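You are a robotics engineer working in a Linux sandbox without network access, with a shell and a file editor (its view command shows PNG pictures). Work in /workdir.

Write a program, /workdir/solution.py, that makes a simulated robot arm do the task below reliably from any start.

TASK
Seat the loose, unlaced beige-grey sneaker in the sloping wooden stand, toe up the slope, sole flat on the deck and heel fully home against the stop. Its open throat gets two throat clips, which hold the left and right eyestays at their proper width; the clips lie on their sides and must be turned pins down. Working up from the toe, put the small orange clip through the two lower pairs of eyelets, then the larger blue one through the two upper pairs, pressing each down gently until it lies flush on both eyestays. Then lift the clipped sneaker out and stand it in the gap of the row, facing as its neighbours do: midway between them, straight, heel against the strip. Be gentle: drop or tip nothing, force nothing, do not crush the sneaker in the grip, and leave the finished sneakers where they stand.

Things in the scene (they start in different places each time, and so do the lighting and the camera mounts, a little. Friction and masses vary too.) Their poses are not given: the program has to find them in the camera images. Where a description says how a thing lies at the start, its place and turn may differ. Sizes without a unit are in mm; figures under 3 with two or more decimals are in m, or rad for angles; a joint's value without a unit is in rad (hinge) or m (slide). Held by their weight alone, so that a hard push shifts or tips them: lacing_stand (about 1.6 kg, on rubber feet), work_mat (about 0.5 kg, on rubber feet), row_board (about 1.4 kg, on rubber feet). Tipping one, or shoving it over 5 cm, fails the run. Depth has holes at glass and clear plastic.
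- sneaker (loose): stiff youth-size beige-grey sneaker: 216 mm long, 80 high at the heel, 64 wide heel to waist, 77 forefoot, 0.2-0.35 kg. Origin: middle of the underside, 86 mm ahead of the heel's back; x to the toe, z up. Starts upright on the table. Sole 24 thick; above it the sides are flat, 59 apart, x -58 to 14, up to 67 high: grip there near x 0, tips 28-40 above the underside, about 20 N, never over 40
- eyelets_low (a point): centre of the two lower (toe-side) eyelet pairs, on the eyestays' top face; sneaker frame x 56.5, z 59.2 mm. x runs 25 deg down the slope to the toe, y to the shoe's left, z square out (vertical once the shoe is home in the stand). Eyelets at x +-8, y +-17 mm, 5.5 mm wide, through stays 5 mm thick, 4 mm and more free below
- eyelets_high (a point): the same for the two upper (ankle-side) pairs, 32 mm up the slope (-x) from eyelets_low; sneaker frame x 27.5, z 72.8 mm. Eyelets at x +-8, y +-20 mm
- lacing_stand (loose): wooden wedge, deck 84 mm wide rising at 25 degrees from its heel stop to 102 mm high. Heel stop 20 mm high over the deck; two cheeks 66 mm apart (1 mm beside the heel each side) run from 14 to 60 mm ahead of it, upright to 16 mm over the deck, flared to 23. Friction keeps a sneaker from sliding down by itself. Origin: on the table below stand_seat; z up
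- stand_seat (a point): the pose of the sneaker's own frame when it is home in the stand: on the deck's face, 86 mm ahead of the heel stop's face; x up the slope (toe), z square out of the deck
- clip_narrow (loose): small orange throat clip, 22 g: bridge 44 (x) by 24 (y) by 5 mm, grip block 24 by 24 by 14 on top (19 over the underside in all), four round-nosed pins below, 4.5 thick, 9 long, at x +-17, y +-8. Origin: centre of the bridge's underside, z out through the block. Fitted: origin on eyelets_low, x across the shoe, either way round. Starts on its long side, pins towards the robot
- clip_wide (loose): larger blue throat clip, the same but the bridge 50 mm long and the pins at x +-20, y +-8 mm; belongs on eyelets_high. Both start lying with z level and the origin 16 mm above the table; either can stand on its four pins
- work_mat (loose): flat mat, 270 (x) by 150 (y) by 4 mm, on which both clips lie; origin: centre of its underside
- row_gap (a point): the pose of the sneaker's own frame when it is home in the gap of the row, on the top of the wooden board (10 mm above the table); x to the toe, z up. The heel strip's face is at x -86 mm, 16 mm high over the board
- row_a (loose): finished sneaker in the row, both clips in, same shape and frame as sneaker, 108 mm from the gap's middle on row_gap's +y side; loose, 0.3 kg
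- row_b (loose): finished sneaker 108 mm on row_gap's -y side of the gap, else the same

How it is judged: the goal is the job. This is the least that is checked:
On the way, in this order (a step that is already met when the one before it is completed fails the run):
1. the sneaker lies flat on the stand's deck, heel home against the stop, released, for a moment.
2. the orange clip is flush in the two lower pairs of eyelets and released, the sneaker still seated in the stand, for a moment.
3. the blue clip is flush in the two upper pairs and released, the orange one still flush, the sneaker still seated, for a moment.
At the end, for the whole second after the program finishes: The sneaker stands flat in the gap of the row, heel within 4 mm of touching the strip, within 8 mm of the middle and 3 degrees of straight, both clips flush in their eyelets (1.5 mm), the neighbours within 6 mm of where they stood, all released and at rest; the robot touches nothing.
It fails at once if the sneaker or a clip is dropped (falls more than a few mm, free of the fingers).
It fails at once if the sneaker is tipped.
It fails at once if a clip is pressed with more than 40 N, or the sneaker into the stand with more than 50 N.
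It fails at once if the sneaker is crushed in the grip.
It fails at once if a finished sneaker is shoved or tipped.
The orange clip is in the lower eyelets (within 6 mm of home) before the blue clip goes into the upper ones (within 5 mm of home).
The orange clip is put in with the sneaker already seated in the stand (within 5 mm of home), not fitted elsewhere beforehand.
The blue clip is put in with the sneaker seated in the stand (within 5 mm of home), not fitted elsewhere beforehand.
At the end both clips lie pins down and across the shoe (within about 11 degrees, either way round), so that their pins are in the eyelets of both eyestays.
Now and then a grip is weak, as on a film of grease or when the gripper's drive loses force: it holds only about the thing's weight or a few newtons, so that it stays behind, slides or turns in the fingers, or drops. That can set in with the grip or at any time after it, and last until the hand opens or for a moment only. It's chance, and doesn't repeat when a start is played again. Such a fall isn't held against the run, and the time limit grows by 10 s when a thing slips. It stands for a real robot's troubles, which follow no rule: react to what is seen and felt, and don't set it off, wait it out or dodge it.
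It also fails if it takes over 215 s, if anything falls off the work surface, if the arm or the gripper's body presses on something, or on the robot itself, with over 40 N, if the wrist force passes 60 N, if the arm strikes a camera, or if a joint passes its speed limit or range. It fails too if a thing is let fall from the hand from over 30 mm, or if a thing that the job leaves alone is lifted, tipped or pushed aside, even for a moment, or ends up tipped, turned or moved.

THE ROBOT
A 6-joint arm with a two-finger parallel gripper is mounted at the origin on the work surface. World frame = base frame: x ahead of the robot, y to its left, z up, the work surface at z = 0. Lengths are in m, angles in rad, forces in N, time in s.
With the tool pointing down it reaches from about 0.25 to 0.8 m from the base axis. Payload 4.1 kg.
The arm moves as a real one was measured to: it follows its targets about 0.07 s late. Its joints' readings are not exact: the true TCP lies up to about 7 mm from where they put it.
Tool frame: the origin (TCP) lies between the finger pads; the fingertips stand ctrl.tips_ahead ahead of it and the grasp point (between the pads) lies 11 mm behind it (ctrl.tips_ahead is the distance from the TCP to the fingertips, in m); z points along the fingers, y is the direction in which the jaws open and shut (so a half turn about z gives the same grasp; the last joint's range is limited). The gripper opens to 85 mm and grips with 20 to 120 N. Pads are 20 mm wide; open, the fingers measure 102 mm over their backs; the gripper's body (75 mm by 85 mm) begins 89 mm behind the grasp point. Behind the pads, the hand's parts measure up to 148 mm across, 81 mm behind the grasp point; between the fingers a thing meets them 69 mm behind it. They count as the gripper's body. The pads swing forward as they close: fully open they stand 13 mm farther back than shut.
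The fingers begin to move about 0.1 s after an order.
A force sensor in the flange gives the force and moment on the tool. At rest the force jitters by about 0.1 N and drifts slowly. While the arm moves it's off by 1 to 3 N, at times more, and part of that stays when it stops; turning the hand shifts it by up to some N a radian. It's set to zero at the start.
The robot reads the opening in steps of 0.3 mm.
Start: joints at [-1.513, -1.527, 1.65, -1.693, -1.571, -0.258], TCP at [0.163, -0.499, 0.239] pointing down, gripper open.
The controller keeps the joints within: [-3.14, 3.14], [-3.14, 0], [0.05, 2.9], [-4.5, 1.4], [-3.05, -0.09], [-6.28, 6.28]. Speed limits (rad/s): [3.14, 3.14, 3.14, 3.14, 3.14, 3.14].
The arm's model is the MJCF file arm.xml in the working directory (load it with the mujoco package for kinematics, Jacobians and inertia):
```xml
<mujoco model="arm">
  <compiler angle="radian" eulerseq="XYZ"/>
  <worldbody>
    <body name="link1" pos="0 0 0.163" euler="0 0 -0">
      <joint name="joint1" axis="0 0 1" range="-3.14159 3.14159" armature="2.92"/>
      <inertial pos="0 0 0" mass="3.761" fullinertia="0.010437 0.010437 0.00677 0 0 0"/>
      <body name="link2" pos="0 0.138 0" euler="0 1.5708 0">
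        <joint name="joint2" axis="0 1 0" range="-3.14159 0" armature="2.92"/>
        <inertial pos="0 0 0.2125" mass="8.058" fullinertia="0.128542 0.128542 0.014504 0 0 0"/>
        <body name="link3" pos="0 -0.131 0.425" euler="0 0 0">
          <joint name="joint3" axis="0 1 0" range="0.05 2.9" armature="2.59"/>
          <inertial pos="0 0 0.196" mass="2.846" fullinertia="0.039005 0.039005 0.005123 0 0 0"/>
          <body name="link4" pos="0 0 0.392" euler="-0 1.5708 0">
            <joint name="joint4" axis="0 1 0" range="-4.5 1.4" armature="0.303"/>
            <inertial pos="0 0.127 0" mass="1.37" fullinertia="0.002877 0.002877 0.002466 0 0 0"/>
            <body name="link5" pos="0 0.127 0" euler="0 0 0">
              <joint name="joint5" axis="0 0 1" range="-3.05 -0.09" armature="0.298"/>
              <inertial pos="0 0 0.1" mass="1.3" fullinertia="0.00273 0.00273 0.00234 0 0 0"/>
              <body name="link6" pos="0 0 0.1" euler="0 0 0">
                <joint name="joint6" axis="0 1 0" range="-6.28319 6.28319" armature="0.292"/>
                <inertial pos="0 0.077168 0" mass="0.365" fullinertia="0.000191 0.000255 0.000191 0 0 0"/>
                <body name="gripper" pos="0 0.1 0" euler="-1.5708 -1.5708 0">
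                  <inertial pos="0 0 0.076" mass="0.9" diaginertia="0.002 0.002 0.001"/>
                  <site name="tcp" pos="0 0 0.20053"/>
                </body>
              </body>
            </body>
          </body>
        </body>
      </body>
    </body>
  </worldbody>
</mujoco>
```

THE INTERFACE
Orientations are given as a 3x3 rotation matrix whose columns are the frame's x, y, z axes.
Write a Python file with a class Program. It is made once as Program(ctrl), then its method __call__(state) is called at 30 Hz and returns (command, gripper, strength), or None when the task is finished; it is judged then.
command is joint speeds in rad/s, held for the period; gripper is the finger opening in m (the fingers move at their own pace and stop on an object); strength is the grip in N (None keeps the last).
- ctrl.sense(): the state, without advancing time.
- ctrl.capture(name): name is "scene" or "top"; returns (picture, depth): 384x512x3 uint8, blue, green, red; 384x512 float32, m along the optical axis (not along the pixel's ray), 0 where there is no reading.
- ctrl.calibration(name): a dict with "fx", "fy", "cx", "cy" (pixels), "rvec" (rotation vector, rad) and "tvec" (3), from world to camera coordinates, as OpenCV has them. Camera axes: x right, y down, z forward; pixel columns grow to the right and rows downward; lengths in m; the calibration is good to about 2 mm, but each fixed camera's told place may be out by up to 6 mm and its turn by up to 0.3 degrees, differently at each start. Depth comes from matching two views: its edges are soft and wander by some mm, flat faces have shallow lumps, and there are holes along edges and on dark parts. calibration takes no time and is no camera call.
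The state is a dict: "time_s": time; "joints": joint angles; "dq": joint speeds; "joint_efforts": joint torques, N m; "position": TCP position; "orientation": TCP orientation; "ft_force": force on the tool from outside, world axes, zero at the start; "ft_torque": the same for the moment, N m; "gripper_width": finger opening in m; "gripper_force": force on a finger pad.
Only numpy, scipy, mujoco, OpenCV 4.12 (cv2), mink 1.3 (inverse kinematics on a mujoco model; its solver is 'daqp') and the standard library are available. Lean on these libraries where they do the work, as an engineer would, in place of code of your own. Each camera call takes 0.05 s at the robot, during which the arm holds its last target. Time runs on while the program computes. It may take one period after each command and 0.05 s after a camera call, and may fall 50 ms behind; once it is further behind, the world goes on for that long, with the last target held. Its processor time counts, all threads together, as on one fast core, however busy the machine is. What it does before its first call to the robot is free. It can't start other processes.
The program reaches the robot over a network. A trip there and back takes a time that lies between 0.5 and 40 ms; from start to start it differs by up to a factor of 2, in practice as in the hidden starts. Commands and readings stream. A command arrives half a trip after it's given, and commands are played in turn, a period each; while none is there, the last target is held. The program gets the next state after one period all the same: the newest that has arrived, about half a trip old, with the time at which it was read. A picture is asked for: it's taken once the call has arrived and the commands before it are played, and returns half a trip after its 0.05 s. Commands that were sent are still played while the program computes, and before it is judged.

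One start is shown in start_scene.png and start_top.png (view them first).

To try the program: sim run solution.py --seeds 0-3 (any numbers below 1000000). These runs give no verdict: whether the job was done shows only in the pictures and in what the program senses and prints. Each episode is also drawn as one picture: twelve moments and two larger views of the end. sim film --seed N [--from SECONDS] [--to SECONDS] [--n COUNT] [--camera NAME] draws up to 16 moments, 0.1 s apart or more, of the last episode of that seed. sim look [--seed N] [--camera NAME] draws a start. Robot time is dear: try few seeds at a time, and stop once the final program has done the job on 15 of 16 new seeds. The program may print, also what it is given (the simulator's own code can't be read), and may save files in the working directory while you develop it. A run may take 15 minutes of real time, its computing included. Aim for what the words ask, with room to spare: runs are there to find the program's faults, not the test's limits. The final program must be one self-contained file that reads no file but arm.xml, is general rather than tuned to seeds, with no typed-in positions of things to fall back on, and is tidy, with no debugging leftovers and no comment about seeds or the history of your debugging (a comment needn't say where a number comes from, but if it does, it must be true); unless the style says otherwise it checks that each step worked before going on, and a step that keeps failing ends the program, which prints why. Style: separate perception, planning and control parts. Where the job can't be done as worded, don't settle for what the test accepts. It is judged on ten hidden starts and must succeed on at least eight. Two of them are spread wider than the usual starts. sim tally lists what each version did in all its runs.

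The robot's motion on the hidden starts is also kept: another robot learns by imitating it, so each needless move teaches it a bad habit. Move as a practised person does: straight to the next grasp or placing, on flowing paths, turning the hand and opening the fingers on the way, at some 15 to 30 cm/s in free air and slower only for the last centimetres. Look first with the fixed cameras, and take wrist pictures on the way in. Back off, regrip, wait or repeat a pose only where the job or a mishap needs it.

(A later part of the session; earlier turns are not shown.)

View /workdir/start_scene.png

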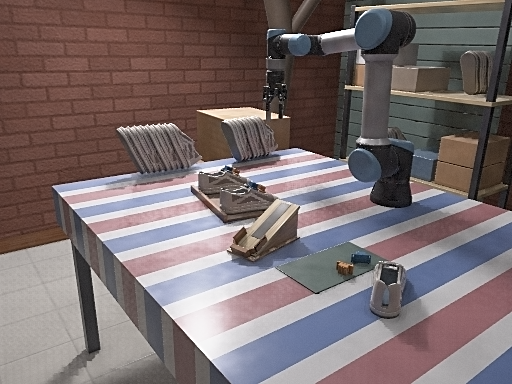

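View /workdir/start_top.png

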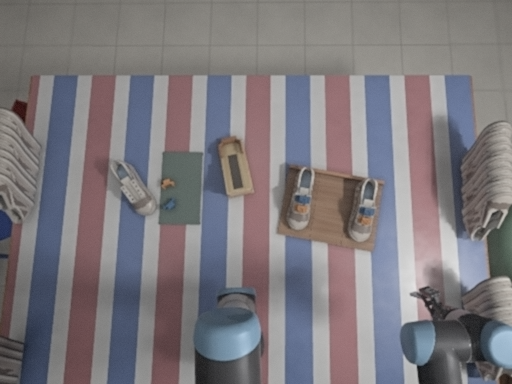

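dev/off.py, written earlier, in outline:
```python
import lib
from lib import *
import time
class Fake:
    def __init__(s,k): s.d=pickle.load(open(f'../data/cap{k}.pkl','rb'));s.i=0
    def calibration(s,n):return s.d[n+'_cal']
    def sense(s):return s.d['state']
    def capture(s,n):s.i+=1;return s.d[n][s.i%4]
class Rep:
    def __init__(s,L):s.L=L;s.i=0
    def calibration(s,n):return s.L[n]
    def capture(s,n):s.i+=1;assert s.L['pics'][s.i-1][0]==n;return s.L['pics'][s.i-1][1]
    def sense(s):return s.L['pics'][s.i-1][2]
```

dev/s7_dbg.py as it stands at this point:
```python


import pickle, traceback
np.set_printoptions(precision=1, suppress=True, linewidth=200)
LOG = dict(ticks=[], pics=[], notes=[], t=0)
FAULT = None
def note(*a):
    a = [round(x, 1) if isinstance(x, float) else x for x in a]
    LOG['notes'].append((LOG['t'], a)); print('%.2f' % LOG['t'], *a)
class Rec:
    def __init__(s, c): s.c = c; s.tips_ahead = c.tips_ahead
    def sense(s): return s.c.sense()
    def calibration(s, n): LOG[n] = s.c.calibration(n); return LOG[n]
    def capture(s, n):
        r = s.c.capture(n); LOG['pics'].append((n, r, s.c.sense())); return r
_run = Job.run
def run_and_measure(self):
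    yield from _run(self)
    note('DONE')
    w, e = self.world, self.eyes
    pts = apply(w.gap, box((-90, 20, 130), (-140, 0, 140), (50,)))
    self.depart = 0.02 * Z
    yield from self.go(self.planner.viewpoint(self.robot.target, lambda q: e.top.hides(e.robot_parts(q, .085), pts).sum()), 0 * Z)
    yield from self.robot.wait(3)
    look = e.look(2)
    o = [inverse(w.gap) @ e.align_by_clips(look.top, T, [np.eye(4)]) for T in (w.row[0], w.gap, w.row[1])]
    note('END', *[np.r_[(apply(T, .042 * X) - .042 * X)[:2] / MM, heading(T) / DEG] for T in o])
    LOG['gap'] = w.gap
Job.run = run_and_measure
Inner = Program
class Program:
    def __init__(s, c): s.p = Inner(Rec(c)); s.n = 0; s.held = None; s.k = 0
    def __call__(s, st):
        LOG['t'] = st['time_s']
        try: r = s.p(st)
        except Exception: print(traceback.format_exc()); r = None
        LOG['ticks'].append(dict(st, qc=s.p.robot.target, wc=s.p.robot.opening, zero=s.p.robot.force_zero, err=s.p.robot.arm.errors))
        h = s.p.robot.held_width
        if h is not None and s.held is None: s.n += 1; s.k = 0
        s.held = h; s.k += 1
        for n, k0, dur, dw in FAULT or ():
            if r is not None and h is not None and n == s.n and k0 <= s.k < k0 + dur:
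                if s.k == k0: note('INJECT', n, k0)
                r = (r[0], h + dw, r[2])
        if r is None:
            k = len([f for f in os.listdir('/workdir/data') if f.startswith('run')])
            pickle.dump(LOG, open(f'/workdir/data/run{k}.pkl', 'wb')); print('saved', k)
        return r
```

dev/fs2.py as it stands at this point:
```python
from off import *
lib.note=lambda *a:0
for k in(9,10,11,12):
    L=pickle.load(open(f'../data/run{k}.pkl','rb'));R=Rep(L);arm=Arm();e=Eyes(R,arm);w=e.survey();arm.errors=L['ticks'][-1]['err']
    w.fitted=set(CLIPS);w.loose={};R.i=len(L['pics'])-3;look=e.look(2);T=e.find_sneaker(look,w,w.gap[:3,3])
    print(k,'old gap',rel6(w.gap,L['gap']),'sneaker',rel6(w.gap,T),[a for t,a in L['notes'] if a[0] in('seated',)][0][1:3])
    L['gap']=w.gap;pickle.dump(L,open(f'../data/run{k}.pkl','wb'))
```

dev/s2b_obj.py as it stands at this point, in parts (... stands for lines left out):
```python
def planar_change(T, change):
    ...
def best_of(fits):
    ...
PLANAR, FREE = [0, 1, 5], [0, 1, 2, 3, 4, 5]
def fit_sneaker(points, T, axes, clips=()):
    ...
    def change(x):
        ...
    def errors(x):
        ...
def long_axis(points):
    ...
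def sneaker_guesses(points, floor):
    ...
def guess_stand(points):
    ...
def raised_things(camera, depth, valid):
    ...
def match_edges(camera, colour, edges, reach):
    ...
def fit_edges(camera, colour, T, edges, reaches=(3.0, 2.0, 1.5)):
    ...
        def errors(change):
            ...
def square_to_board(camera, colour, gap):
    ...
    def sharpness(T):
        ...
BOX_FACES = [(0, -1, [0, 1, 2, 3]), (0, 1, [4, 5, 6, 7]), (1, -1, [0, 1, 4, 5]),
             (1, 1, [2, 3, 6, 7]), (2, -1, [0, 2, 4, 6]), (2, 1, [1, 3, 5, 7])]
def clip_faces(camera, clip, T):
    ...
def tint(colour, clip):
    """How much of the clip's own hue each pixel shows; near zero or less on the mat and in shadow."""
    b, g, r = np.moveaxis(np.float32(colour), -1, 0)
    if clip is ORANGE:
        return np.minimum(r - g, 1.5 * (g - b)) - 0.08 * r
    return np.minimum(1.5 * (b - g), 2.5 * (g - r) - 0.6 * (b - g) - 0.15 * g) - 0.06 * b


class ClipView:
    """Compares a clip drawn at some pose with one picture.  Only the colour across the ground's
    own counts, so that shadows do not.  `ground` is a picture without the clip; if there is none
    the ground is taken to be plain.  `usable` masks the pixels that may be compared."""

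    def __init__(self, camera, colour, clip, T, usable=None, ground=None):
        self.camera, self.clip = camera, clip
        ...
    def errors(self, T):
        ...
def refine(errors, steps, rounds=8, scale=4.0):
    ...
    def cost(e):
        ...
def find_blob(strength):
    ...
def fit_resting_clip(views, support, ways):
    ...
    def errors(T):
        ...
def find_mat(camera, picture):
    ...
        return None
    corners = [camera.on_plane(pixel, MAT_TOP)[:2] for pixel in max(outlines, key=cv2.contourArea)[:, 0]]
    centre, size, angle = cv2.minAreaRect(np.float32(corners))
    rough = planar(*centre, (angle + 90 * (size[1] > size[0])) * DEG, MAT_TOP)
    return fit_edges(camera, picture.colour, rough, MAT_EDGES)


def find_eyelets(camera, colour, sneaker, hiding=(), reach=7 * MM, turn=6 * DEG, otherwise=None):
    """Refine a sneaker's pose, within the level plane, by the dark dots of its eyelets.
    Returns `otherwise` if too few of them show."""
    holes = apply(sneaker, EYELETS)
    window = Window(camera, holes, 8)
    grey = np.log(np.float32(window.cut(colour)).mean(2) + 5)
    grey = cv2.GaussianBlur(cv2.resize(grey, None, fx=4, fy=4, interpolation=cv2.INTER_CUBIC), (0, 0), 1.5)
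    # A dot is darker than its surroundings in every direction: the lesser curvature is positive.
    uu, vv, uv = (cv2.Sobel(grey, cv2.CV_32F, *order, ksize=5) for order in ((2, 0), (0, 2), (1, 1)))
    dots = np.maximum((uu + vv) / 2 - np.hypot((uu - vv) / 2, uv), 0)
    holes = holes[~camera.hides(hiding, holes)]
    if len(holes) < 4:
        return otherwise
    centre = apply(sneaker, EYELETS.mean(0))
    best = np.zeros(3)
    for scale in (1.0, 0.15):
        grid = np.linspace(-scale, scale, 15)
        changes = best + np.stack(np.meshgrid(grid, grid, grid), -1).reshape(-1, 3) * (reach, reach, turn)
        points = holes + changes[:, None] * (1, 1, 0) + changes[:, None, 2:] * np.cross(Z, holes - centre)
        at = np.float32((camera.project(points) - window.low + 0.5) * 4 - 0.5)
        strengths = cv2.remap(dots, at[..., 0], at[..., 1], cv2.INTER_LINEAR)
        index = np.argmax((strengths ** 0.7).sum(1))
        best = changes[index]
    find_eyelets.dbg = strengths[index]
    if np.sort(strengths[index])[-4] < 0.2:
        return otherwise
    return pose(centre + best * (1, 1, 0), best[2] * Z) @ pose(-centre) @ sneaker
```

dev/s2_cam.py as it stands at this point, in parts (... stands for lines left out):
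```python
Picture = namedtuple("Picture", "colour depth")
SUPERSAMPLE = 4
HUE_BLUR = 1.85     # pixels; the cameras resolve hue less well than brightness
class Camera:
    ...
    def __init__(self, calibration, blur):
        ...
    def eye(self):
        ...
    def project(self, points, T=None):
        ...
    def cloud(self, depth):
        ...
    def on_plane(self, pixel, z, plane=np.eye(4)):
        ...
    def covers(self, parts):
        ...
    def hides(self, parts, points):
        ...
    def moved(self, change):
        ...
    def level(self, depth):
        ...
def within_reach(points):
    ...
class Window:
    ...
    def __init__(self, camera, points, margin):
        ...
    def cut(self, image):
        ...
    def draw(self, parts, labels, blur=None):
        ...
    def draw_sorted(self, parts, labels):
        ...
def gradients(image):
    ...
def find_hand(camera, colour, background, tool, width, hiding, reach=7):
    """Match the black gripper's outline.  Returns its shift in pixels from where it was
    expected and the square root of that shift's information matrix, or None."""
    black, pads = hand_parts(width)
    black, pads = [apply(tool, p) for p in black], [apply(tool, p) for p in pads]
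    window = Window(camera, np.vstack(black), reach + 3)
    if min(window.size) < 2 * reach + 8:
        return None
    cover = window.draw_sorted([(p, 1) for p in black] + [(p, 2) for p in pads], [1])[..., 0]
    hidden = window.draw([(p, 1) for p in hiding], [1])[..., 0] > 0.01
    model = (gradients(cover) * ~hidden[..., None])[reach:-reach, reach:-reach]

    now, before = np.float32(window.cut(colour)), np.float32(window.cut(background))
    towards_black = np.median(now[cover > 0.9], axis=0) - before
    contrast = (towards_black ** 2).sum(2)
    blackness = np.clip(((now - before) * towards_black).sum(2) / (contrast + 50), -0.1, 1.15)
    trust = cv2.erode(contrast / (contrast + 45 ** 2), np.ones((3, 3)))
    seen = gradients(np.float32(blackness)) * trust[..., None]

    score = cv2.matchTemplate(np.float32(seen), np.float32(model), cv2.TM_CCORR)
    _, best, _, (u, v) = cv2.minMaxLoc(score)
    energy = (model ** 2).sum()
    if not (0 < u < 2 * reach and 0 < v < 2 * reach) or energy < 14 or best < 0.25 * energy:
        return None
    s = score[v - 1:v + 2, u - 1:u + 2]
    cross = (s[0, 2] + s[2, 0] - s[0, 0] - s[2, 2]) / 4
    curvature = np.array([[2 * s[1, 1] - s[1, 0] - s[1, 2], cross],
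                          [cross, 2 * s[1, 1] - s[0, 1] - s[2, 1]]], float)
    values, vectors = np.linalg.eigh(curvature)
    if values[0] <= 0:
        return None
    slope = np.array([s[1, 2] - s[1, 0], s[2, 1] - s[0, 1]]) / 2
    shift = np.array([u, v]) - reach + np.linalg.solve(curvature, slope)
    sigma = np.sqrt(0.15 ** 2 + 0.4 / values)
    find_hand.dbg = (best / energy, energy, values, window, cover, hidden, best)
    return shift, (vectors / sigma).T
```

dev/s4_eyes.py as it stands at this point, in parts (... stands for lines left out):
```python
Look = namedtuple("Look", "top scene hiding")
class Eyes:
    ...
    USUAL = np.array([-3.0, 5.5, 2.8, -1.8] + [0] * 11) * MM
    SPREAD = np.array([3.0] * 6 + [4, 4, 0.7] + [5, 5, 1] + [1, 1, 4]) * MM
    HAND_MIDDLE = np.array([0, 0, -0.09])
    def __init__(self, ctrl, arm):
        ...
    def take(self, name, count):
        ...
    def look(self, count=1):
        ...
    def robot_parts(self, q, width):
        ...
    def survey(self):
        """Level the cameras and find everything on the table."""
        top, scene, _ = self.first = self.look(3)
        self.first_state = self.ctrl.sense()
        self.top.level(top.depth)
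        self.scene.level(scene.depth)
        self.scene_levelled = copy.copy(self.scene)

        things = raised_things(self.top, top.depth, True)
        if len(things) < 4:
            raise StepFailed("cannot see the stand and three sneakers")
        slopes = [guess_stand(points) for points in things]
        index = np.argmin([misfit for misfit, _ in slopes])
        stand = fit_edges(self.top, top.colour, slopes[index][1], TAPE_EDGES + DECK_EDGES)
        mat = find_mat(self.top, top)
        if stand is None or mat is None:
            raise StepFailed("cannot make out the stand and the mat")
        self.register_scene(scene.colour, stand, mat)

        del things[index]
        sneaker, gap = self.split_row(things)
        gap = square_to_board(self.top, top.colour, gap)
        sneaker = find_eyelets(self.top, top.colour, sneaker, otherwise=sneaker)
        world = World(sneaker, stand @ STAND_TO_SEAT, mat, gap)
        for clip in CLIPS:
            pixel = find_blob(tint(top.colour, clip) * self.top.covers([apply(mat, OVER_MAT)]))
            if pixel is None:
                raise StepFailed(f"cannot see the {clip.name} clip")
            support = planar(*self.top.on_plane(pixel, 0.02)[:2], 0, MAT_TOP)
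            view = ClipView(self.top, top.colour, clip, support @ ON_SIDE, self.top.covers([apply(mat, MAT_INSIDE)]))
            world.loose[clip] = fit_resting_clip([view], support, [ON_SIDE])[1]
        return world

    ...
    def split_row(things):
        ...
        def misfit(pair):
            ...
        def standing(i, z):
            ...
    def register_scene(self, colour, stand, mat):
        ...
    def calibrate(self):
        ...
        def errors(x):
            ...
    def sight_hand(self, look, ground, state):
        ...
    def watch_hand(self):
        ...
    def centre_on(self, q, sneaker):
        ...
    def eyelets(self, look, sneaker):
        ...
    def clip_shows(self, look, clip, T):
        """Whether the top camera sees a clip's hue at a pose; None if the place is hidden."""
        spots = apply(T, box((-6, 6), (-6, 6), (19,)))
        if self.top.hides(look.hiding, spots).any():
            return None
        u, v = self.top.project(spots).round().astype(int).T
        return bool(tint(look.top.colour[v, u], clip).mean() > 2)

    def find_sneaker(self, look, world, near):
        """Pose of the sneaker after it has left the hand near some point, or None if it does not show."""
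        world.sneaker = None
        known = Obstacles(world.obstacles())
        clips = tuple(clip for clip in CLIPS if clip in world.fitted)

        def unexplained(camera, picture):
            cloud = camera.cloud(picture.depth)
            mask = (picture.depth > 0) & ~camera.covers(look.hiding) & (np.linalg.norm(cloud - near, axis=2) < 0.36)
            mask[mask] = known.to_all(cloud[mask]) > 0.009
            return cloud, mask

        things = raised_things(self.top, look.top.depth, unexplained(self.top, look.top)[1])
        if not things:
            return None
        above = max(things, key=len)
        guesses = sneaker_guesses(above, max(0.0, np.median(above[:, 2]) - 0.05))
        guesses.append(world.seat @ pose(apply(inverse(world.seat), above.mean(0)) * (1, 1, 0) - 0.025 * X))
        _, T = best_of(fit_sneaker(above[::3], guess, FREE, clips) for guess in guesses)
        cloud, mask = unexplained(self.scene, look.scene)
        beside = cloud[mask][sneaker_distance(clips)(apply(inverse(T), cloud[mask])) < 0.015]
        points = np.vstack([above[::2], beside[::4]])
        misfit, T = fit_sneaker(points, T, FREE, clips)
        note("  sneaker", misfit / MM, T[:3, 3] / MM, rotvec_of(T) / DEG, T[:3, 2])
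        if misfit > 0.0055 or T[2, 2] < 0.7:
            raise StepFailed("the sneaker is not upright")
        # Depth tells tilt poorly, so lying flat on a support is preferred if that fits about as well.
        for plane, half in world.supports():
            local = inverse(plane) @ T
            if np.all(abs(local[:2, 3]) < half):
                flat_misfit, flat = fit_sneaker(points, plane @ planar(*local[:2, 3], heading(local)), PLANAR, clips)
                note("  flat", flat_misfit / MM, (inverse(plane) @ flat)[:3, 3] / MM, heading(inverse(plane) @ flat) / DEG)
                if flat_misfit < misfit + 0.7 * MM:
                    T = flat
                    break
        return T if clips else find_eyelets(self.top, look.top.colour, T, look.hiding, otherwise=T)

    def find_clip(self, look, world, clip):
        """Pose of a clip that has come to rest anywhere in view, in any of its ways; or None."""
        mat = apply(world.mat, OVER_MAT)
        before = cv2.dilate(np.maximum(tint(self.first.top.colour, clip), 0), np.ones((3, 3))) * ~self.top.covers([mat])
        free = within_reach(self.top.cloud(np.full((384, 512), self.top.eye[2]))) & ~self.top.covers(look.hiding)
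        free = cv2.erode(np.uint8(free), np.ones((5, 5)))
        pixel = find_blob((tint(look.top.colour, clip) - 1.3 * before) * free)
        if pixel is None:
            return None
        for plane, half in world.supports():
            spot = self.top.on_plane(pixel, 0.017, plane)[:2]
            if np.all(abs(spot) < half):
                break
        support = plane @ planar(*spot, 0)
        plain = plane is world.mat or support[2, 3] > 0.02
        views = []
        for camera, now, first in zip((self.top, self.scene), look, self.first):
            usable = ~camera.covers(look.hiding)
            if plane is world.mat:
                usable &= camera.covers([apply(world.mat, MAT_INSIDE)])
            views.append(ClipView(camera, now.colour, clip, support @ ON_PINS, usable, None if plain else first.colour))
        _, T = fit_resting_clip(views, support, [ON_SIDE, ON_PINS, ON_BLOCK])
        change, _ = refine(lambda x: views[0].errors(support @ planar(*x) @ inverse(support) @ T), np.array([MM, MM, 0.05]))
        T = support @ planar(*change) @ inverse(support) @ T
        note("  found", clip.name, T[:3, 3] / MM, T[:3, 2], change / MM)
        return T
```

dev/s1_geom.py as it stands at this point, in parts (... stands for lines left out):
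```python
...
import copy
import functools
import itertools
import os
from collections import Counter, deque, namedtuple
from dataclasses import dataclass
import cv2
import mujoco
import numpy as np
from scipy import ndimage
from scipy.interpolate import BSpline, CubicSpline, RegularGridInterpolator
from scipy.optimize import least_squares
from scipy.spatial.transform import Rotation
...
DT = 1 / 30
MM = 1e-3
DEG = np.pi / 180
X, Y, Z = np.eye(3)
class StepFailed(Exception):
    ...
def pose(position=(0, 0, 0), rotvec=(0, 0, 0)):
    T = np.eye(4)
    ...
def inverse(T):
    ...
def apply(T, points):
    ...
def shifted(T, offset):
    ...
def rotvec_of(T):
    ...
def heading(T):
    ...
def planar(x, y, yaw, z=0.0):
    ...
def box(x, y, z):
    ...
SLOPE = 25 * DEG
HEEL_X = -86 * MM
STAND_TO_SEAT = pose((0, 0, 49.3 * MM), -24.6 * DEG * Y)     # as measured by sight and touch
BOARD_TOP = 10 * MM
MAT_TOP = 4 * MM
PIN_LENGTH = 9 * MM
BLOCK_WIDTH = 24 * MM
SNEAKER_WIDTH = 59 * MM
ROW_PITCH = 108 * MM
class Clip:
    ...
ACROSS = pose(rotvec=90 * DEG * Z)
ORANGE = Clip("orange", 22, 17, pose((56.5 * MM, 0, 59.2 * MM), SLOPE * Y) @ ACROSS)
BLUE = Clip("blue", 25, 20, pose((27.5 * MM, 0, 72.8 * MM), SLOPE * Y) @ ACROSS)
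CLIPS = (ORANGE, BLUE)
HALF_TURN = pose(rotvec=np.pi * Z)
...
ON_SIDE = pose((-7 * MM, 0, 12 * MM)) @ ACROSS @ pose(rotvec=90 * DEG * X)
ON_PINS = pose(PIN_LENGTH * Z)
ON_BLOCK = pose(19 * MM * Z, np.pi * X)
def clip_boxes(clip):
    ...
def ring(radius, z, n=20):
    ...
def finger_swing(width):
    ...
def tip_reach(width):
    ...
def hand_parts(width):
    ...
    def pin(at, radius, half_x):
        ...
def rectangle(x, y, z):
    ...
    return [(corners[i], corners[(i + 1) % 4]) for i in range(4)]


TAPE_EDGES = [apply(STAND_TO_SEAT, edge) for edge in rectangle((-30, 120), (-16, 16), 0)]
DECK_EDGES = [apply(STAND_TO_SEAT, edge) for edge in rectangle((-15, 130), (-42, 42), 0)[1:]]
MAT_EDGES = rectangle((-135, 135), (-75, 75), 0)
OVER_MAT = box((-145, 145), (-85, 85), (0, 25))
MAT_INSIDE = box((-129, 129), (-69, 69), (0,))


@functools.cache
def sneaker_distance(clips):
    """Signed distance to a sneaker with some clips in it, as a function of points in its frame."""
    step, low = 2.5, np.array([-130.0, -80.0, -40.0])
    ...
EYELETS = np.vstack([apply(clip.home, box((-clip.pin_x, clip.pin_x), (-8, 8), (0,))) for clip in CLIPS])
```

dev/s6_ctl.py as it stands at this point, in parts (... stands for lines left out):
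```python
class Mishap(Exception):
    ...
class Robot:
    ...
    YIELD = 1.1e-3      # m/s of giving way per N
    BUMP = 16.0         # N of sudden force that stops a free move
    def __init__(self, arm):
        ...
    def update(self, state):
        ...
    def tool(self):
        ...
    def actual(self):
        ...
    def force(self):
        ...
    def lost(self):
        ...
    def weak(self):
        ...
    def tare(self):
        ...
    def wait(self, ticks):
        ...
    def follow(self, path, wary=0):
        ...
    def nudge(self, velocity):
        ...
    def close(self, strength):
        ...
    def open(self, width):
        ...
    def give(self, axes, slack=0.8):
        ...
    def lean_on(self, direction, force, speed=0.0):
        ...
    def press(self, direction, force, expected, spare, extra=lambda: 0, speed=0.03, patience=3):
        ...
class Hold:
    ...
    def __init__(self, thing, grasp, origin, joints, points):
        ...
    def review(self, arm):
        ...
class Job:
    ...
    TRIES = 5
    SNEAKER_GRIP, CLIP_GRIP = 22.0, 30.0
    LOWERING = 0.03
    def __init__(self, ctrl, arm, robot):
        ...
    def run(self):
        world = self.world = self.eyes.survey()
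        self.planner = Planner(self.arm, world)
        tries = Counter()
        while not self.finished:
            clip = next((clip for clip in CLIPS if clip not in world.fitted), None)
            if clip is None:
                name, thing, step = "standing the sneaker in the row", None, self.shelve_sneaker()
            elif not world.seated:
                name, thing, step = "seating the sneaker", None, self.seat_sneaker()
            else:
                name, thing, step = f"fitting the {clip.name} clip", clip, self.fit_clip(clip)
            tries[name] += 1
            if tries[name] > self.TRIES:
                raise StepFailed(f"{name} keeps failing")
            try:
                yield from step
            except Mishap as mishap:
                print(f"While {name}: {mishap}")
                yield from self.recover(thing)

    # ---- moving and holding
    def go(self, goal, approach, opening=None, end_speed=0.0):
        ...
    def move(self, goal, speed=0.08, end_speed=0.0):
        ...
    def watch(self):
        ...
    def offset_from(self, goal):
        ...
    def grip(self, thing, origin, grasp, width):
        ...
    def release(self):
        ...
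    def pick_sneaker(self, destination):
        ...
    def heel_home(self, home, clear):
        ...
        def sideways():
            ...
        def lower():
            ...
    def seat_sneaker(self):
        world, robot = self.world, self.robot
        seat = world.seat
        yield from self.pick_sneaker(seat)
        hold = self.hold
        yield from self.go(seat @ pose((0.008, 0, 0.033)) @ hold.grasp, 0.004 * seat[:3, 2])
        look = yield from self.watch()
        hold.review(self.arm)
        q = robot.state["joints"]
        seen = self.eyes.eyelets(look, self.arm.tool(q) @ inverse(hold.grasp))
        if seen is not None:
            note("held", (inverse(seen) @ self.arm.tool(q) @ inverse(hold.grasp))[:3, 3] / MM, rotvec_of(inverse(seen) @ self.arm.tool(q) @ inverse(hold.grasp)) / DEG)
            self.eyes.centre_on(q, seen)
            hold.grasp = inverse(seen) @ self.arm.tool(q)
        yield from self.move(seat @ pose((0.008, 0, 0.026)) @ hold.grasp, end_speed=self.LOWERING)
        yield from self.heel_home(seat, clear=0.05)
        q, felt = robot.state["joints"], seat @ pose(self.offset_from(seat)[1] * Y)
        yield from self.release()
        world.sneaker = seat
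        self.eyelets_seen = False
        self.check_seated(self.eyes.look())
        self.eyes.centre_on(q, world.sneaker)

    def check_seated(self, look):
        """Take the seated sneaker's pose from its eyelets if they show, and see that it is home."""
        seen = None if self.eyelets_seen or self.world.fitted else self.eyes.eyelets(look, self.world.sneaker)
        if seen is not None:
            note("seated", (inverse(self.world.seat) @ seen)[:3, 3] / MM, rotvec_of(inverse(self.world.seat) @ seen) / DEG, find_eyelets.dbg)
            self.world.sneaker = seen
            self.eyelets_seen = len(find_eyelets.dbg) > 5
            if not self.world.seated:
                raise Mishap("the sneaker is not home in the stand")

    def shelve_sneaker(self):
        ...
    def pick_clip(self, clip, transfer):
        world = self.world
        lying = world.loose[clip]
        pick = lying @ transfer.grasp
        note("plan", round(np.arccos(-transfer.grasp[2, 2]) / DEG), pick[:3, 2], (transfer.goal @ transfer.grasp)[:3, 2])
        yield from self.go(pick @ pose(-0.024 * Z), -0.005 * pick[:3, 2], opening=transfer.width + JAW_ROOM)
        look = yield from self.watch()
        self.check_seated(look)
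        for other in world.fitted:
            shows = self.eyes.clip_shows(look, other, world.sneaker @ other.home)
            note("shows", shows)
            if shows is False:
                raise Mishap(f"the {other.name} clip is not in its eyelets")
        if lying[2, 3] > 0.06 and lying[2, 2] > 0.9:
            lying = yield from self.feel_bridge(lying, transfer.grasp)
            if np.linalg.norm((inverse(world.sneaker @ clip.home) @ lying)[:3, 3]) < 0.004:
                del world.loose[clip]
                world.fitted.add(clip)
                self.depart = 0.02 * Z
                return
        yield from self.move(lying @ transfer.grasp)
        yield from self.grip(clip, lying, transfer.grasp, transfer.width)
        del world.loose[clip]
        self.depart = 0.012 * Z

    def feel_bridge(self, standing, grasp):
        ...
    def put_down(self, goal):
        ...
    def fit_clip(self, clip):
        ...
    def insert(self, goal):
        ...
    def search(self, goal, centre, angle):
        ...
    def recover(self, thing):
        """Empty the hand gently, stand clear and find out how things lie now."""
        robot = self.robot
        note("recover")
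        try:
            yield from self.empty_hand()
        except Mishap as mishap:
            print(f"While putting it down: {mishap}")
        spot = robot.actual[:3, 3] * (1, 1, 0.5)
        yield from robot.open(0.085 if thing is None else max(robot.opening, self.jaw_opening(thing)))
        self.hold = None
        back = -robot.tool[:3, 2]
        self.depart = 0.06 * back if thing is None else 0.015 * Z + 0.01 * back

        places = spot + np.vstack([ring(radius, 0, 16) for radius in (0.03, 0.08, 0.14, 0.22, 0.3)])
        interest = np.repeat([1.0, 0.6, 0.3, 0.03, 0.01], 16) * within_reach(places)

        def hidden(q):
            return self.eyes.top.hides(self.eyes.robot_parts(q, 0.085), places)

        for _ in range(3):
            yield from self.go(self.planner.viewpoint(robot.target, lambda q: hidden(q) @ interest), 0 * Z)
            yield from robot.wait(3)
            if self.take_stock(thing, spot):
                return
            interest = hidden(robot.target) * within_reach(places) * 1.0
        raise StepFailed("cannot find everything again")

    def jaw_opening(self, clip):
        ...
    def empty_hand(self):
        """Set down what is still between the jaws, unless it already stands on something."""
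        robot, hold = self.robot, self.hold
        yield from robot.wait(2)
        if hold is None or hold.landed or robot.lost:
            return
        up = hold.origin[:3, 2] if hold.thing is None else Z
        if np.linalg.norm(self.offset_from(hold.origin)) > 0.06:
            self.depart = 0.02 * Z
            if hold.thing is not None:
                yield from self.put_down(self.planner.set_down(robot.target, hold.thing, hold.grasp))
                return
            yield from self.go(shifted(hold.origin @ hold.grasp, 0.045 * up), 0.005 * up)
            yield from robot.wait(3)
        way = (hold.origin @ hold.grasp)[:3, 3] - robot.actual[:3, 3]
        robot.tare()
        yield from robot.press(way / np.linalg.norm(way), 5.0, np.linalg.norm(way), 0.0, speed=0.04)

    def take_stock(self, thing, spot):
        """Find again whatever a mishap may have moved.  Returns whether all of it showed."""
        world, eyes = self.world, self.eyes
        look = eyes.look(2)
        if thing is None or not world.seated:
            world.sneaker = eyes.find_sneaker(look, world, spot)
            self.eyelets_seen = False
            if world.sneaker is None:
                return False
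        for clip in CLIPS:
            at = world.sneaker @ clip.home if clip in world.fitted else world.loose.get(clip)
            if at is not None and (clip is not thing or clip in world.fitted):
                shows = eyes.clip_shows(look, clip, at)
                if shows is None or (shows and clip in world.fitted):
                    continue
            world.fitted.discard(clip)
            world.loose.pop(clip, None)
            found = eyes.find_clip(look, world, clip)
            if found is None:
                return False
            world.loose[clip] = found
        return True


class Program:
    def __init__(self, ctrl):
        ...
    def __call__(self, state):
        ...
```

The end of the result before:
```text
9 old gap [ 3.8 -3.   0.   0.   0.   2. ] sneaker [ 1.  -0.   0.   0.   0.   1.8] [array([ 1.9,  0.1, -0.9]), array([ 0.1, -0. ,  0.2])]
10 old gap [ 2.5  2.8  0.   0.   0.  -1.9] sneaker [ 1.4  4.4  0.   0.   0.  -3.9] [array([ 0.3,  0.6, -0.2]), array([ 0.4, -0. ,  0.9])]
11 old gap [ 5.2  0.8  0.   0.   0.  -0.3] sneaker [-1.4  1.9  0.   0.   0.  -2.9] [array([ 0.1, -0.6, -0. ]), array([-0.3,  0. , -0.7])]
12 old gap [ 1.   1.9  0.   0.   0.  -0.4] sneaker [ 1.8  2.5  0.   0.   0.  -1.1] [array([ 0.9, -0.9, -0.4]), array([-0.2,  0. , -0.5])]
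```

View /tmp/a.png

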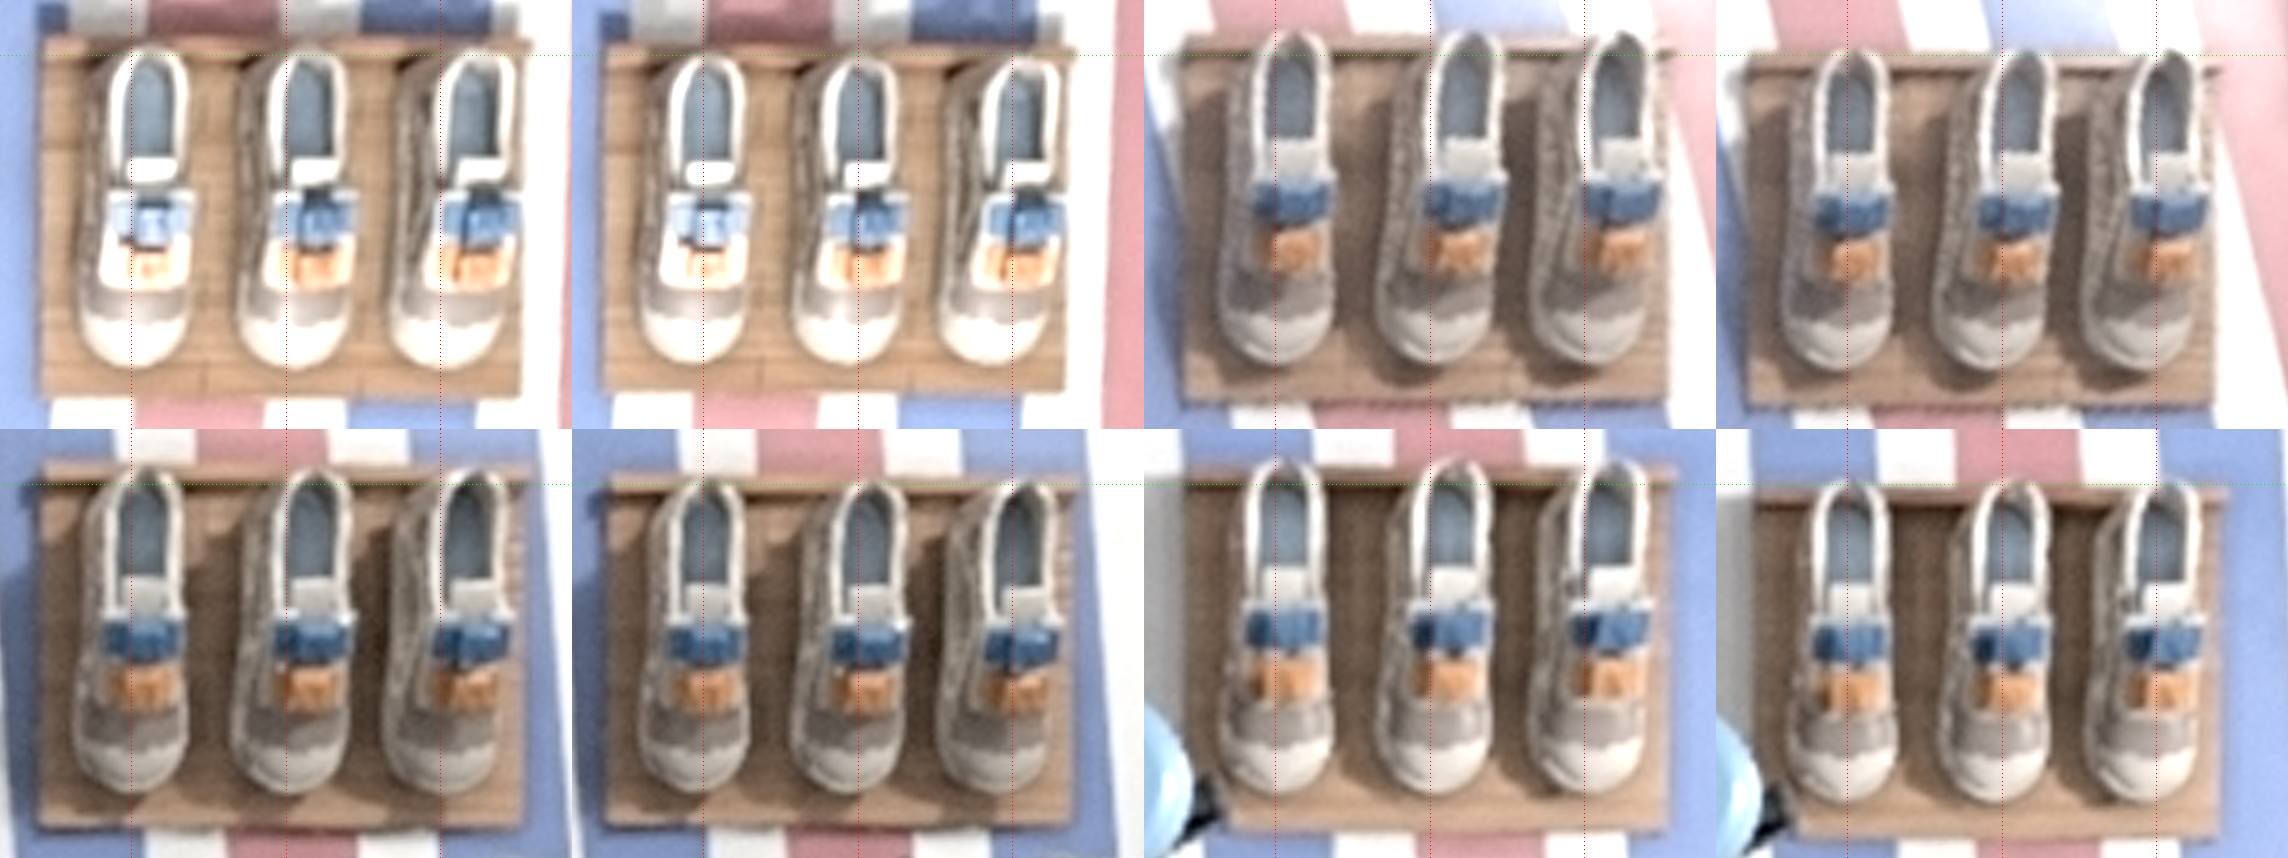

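```bash
cd /workdir/dev; cat >> s7_dbg.py <<'E'
def versus(c, im, gap):
    a, b = np.mgrid[-88:128:1.5, -34:35:1.5]
    z = np.interp(a, [-86, -50, -10, 15, 55, 80, 110, 130], [75, 66, 72, 88, 70, 48, 36, 24])
    P = np.dstack([a, b, z]) * MM
    g = np.log(im.mean(2) + 10); g = g - cv2.GaussianBlur(g, (0, 0), 3)
    def cut(T):
        uv = np.float32(c.project(apply(T, P))); return cv2.remap(g, uv[..., 0], uv[..., 1], cv2.INTER_CUBIC).ravel()
    out = []
    for s in (-1, 1):
        ref = cut(gap @ pose(s * ROW_PITCH * Y))
        x, _ = refine(lambda x: (cut(gap @ planar(*x)) - ref) * 50, np.array([MM, MM, .01]), rounds=20)
        out.append(x / (MM, MM, DEG))
    return np.array(out)
E
python - <<'E'
s=open('/workdir/dev/s7_dbg.py').read()
a=s.index("    o = [inverse(w.gap)");b=s.index("    LOG['gap']")
s=s[:a]+"    note('END', *versus(e.top, look.top.colour, w.gap))\n"+s[b:]
open('/workdir/dev/s7_dbg.py','w').write(s)
E
sh mk.sh; cat > vs.py <<'E'
from off import *
import sys
for k in sys.argv[1:]:
    L=pickle.load(open(f'../data/run{k}.pkl','rb'));c=Camera(L['top'],1);c.level(L['pics'][0][1][1]);im=np.float32(np.mean([L['pics'][i][1][0] for i in(-2,-3)],0))
    print(k,*versus(c,im,L['gap']))
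E
python vs.py 9 10 11 12
```

```text
9 [ 0.6 -1.5  1.7] [-0.1  0.1  2.4]
10 [-0.   4.7 -2.9] [-0.2  5.4 -2.4]
11 [ 0.8  2.2 -1.4] [-0.6  3.5 -1.5]
12 [ 0.6  0.8 -1.4] [ 0.4  2.8 -0.5]
```

```bash
cd /workdir/dev; python - <<'E'
def sub(f,*pairs):
    s=open(f).read()
    for a,b in pairs:
        assert s.count(a)==1,(f,a,s.count(a));s=s.replace(a,b)
    open(f,'w').write(s)
def between(f,a,b,new):
    s=open(f).read();i=s.index(a);j=s.index(b,i) if b else len(s);open(f,'w').write(s[:i]+new+s[j:])
sub('s2b_obj.py',
('''class ClipView:''','''def tint_on_sneaker(colour, clip):
    """Like `tint`, but keener, for a clip seen against the sneaker's grey."""
    b, _, r = np.moveaxis(np.float32(colour), -1, 0)
    blueness = 100 * (b - r) / (b + r + 20)
    return -blueness - 10 if clip is ORANGE else blueness - 4


class ClipView:'''),
('''def find_eyelets(camera, colour, sneaker, hiding=(), reach=7 * MM, turn=6 * DEG, otherwise=None):
    """Refine a sneaker's pose, within the level plane, by the dark dots of its eyelets.
    Returns `otherwise` if too few of them show."""''','''def find_eyelets(camera, colour, sneaker, hiding=(), reach=7 * MM, turn=6 * DEG):
    """Refine a sneaker's pose, within the level plane, by the dark dots of its eyelets.  Returns
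    the pose and how many eyelets were in view; the pose as given and 0 if too few of them show."""'''),
('''    if len(holes) < 4:
        return otherwise''','''    if len(holes) < 4:
        return sneaker, 0'''),
('''    find_eyelets.dbg = strengths[index]
''',''),
('''< 0.2:
        return otherwise''','''< 0.2:
        return sneaker, 0'''),
('''@ pose(-centre) @ sneaker''','''@ pose(-centre) @ sneaker, len(holes)'''))
sub('s2_cam.py',('''    find_hand.dbg = (best / energy, energy, values, window, cover, hidden, best)
''',''))
sub('s4_eyes.py',
("sneaker = find_eyelets(self.top, top.colour, sneaker, otherwise=sneaker)","sneaker, _ = find_eyelets(self.top, top.colour, sneaker)"),
("find_eyelets(self.top, look.top.colour, T, look.hiding, otherwise=T)","self.eyelets(look, T)[0]"),
("spots = apply(T, box((-6, 6), (-6, 6), (19,)))","spots = apply(T, ring(7, 12, 8) * MM)"),
("return bool(tint(look.top.colour[v, u], clip).mean() > 2)","return bool(np.median(tint_on_sneaker(look.top.colour[v, u], clip)) > 0)"),
('''"""Whether the top camera sees a clip's hue at a pose; None if the place is hidden."""''','''"""Whether the top camera sees a clip's hue at a pose on the sneaker or the mat; None if hidden."""'''))
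between('s4_eyes.py','    def find_clip',None,'''    def spot_clip(self, look, world, clip):
        """The pixel at which the top camera sees a clip that was not there at first, or None."""
        before = cv2.dilate(np.maximum(tint(self.first.top.colour, clip), 0), np.ones((3, 3)))
        strength = tint(look.top.colour, clip) - 1.3 * before * ~self.top.covers([apply(world.mat, OVER_MAT)])
        throat = self.top.covers([apply(world.sneaker @ ORANGE.home, OVER_THROAT)])
        strength[throat] = tint_on_sneaker(look.top.colour[throat], clip)
        free = within_reach(self.top.cloud(np.full((384, 512), self.top.eye[2]))) & ~self.top.covers(look.hiding)
        return find_blob(strength * cv2.erode(np.uint8(free), np.ones((5, 5))))

    def find_clip(self, look, world, clip):
        """Pose of a clip that has come to rest anywhere in view, in any of its ways; or None."""
        pixel = self.spot_clip(look, world, clip)
        if pixel is None:
            return None
        plane = next(plane for plane, half in world.supports()
                     if np.all(abs(self.top.on_plane(pixel, 0.017, plane)[:2]) < half))
        support = plane @ planar(*self.top.on_plane(pixel, 0.017, plane)[:2], 0)
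        views = []
        for camera, now, first in zip((self.top, self.scene), look, self.first):
            usable, ground = ~camera.covers(look.hiding), None
            if plane is world.mat:
                usable &= camera.covers([apply(world.mat, MAT_INSIDE)])
            else:
                sneaker = camera.covers([apply(world.sneaker, b) for b in SNEAKER_BOXES]
                                        + [apply(world.sneaker @ ORANGE.home, OVER_THROAT)])
                sneaker &= abs(now.colour - first.colour).max(2) > 14
                ground = first.colour.copy()
                ground[sneaker] = SNEAKER_COLOUR
            views.append(ClipView(camera, now.colour, clip, support @ ON_PINS, usable, ground))
        ways = [ON_PINS, ON_SIDE] + [ON_BLOCK] * bool(support[2, 3] < 0.02)
        on_support = inverse(support) @ fit_resting_clip(views, support, ways)[1]
        change, _ = refine(lambda x: views[0].errors(support @ planar(*x) @ on_support), np.array([MM, MM, 0.05]))
        note("  found", clip.name, (support @ planar(*change) @ on_support)[:3, 3] / MM, on_support[:3, 2], change / MM)
        return support @ planar(*change) @ on_support
''')
sub('s1_geom.py',('''MAT_INSIDE = ''','''OVER_THROAT = box((-26, 26), (-25, 55), (0, 20))
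SNEAKER_COLOUR = (120, 124, 128)
MAT_INSIDE = '''))
sub('s6_ctl.py',
('''        seen = self.eyes.eyelets(look, self.arm.tool(q) @ inverse(hold.grasp))
        if seen is not None:''','''        seen, count = self.eyes.eyelets(look, self.arm.tool(q) @ inverse(hold.grasp))
        if count:'''),
('''        q, felt = robot.state["joints"], seat @ pose(self.offset_from(seat)[1] * Y)''','''        q = robot.state["joints"]'''),
('''        seen = None if self.eyelets_seen or self.world.fitted else self.eyes.eyelets(look, self.world.sneaker)
        if seen is not None:
            note("seated", (inverse(self.world.seat) @ seen)[:3, 3] / MM, rotvec_of(inverse(self.world.seat) @ seen) / DEG, find_eyelets.dbg)
            self.world.sneaker = seen
            self.eyelets_seen = len(find_eyelets.dbg) > 5
            if not self.world.seated:
                raise Mishap("the sneaker is not home in the stand")''','''        world = self.world
        if self.eyelets_seen or world.fitted:
            return
        world.sneaker, count = self.eyes.eyelets(look, world.sneaker)
        note("seated", (inverse(world.seat) @ world.sneaker)[:3, 3] / MM, rotvec_of(inverse(world.seat) @ world.sneaker) / DEG, count)
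        self.eyelets_seen = count > 5
        if not world.seated:
            raise Mishap("the sneaker is not home in the stand")'''),
('''        yield from robot.press(way / np.linalg.norm(way), 5.0, np.linalg.norm(way), 0.0, speed=0.04)''',
'''        force = 10.0 if hold.thing is None else 5.0
        yield from robot.press(way / np.linalg.norm(way), force, np.linalg.norm(way), 0.0, speed=0.03)'''),
('''            try:
                yield from step
            except Mishap as mishap:
                print(f"While {name}: {mishap}")
                yield from self.recover(thing)
''','''            try:
                yield from step
            except Mishap as mishap:
                print(f"While {name}: {mishap}")
                yield from self.recover(thing)
'''),
('''            yield from self.go(self.planner.viewpoint(robot.target, lambda q: hidden(q) @ interest), 0 * Z)
            yield from robot.wait(3)
''','''            try:
                yield from self.go(self.planner.viewpoint(robot.target, lambda q: hidden(q) @ interest), 0 * Z)
            except Mishap as mishap:
                print(f"While standing clear: {mishap}")
                self.depart = 0.03 * Z
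                continue
            yield from robot.wait(3)
'''),
('''            if at is not None and (clip is not thing or clip in world.fitted):
                shows = eyes.clip_shows(look, clip, at)
                if shows is None or (shows and clip in world.fitted):
                    continue
''','''            if at is not None and clip is not thing and eyes.clip_shows(look, clip, at) is not False:
                continue
'''))
between('s7_dbg.py',"        if h is not None and s.held is None","        if r is None:",'''        if h is not None and s.held is None: s.k = 0
        s.held = h; s.k += 1
        j = LOG_JOB[0]
        if s.n == 0 and FAULT and h is not None and j.hold is not None and j.hold.thing is FAULT[0][0] and FAULT[0][1](j, s.k):
            _, _, s.n, s.w = FAULT.pop(0); s.w += h; note('INJECT', j.robot.actual[:3, 3] / MM)
        if s.n > 0 and r is not None: s.n -= 1; r = (r[0], s.w, r[2])
''')
sub('s7_dbg.py',("    yield from _run(self)\n","    LOG_JOB.append(self)\n    yield from _run(self)\n"),("FAULT = None","FAULT = []; LOG_JOB = []"))
E
cat > mk.sh <<'E'
cd /workdir/dev; cat s1_geom.py s2_cam.py s2b_obj.py s3_arm.py s3b_world.py s4_eyes.py s5_plan.py s6_ctl.py s7_dbg.py > lib.py; cp lib.py t.py; echo "$1" >> t.py
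E
sh mk.sh 'def over(j, T): return np.linalg.norm(j.offset_from(T))
FAULT += [(ORANGE, lambda j,k: k>35, 6, .006), (BLUE, lambda j,k: over(j, j.world.sneaker@BLUE.home)<.016, 6, .006), (None, lambda j,k: k>8 and len(j.world.fitted)==2, 5, .004)]'
cd ..; sim run dev/t.py --seeds 100
```

```text
seed 100: ran (19.6 s, 0.91 s of it while the program computed)
  peaks (forces smoothed over 0.04 s; joint_speed as a share of its limit): {'wrist_N': 5.88, 'joint_speed': 0.54}
  printed:
    0.00   clipfit [49, 263]
    0.00   clipfit [10, 146]
    5.73 width 57.9 26.6
    8.23   calib [ 1.2 -4.2 -0.4] tts
    8.23   inhand [-3.2  2.5 -0.3]
    8.23 held [-0.2 -0.3  0.1] [0.4 0.  0.9]
    8.67 down [ 8.  -0.  25.8]
    9.77 deck [ 7.2 -0.6  0.9] [ 1.  -0.4  6.5]
    10.37 stop [ 0.2 -0.7  1.3] [-4.8 -1.   7.1]
    10.57 release [ 0.4 -0.6  1.2] [-2.1 -1.   4.3]
    10.83 seated [ 0. -1. -0.] [0.6 0.  1.3] 4
    10.83 plan 60 [-0.5  0.1 -0.9] [ 0.8  0.2 -0.5]
    12.89   calib [-0.2 -0.1  0. ] ttsts
    12.89 seated [ 0. -1. -0.] [0.6 0.  1.3] 0
    13.90 width 21.4 30.9
    15.07 INJECT [635.2 181.7 167.5]
    While fitting the orange clip: the grip gave way
    15.57 recover
    17.87   clipfit [422, 503, 537, 401]
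    17.87   found orange [555.8 211.9  23. ] [ 0. -0. -1.] [  -0.5    0.5 -491.5]
    Stopped: the orange clip lies where it cannot be gripped
    saved 13
seed 100 drawn, picture: /workdir/pics/film_59_100.png
1 run
```

View /workdir/pics/film_59_100.png

```bash
cd /workdir/dev; cat > cv.py <<'E'
from off import *
import sys
k,i=sys.argv[1],int(sys.argv[2]);p=np.array(eval(sys.argv[3]))*MM
L=pickle.load(open(f'../data/run{k}.pkl','rb'));tiles=[]
for j in(i,i+2):
    n,(im,d),st=L['pics'][j];c=Camera(L[n],1);u=c.project(p).astype(int).clip(40,(470,340))-37
    tiles.append(cv2.resize(im[u[1]:u[1]+75,u[0]:u[0]+75],None,fx=10,fy=10,interpolation=cv2.INTER_CUBIC))
cv2.imwrite('/tmp/a.png',np.hstack(tiles));print([(j,round(p[2]['time_s'],1)) for j,p in enumerate(L['pics'])])
E
python cv.py 13 -3 556,212,15
```

View /tmp/a.png

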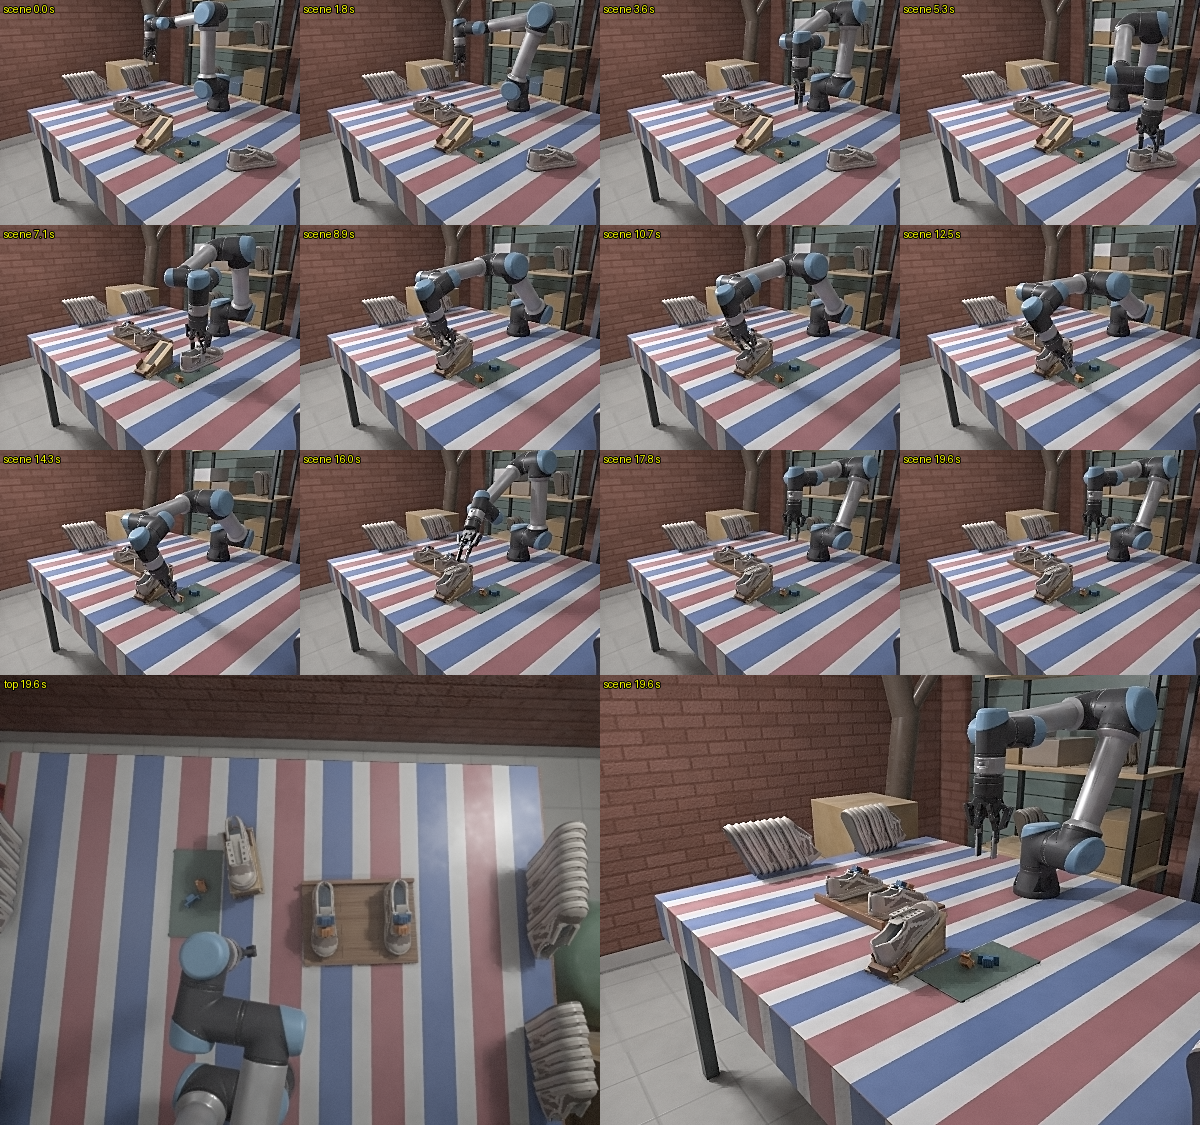

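```text
[(0, 0.1), (1, 0.1), (2, 0.1), (3, 0.2), (4, 8.3), (5, 8.3), (6, 10.9), (7, 10.9), (8, 12.9), (9, 13.0), (10, 17.9), (11, 18.0), (12, 18.0)]
```

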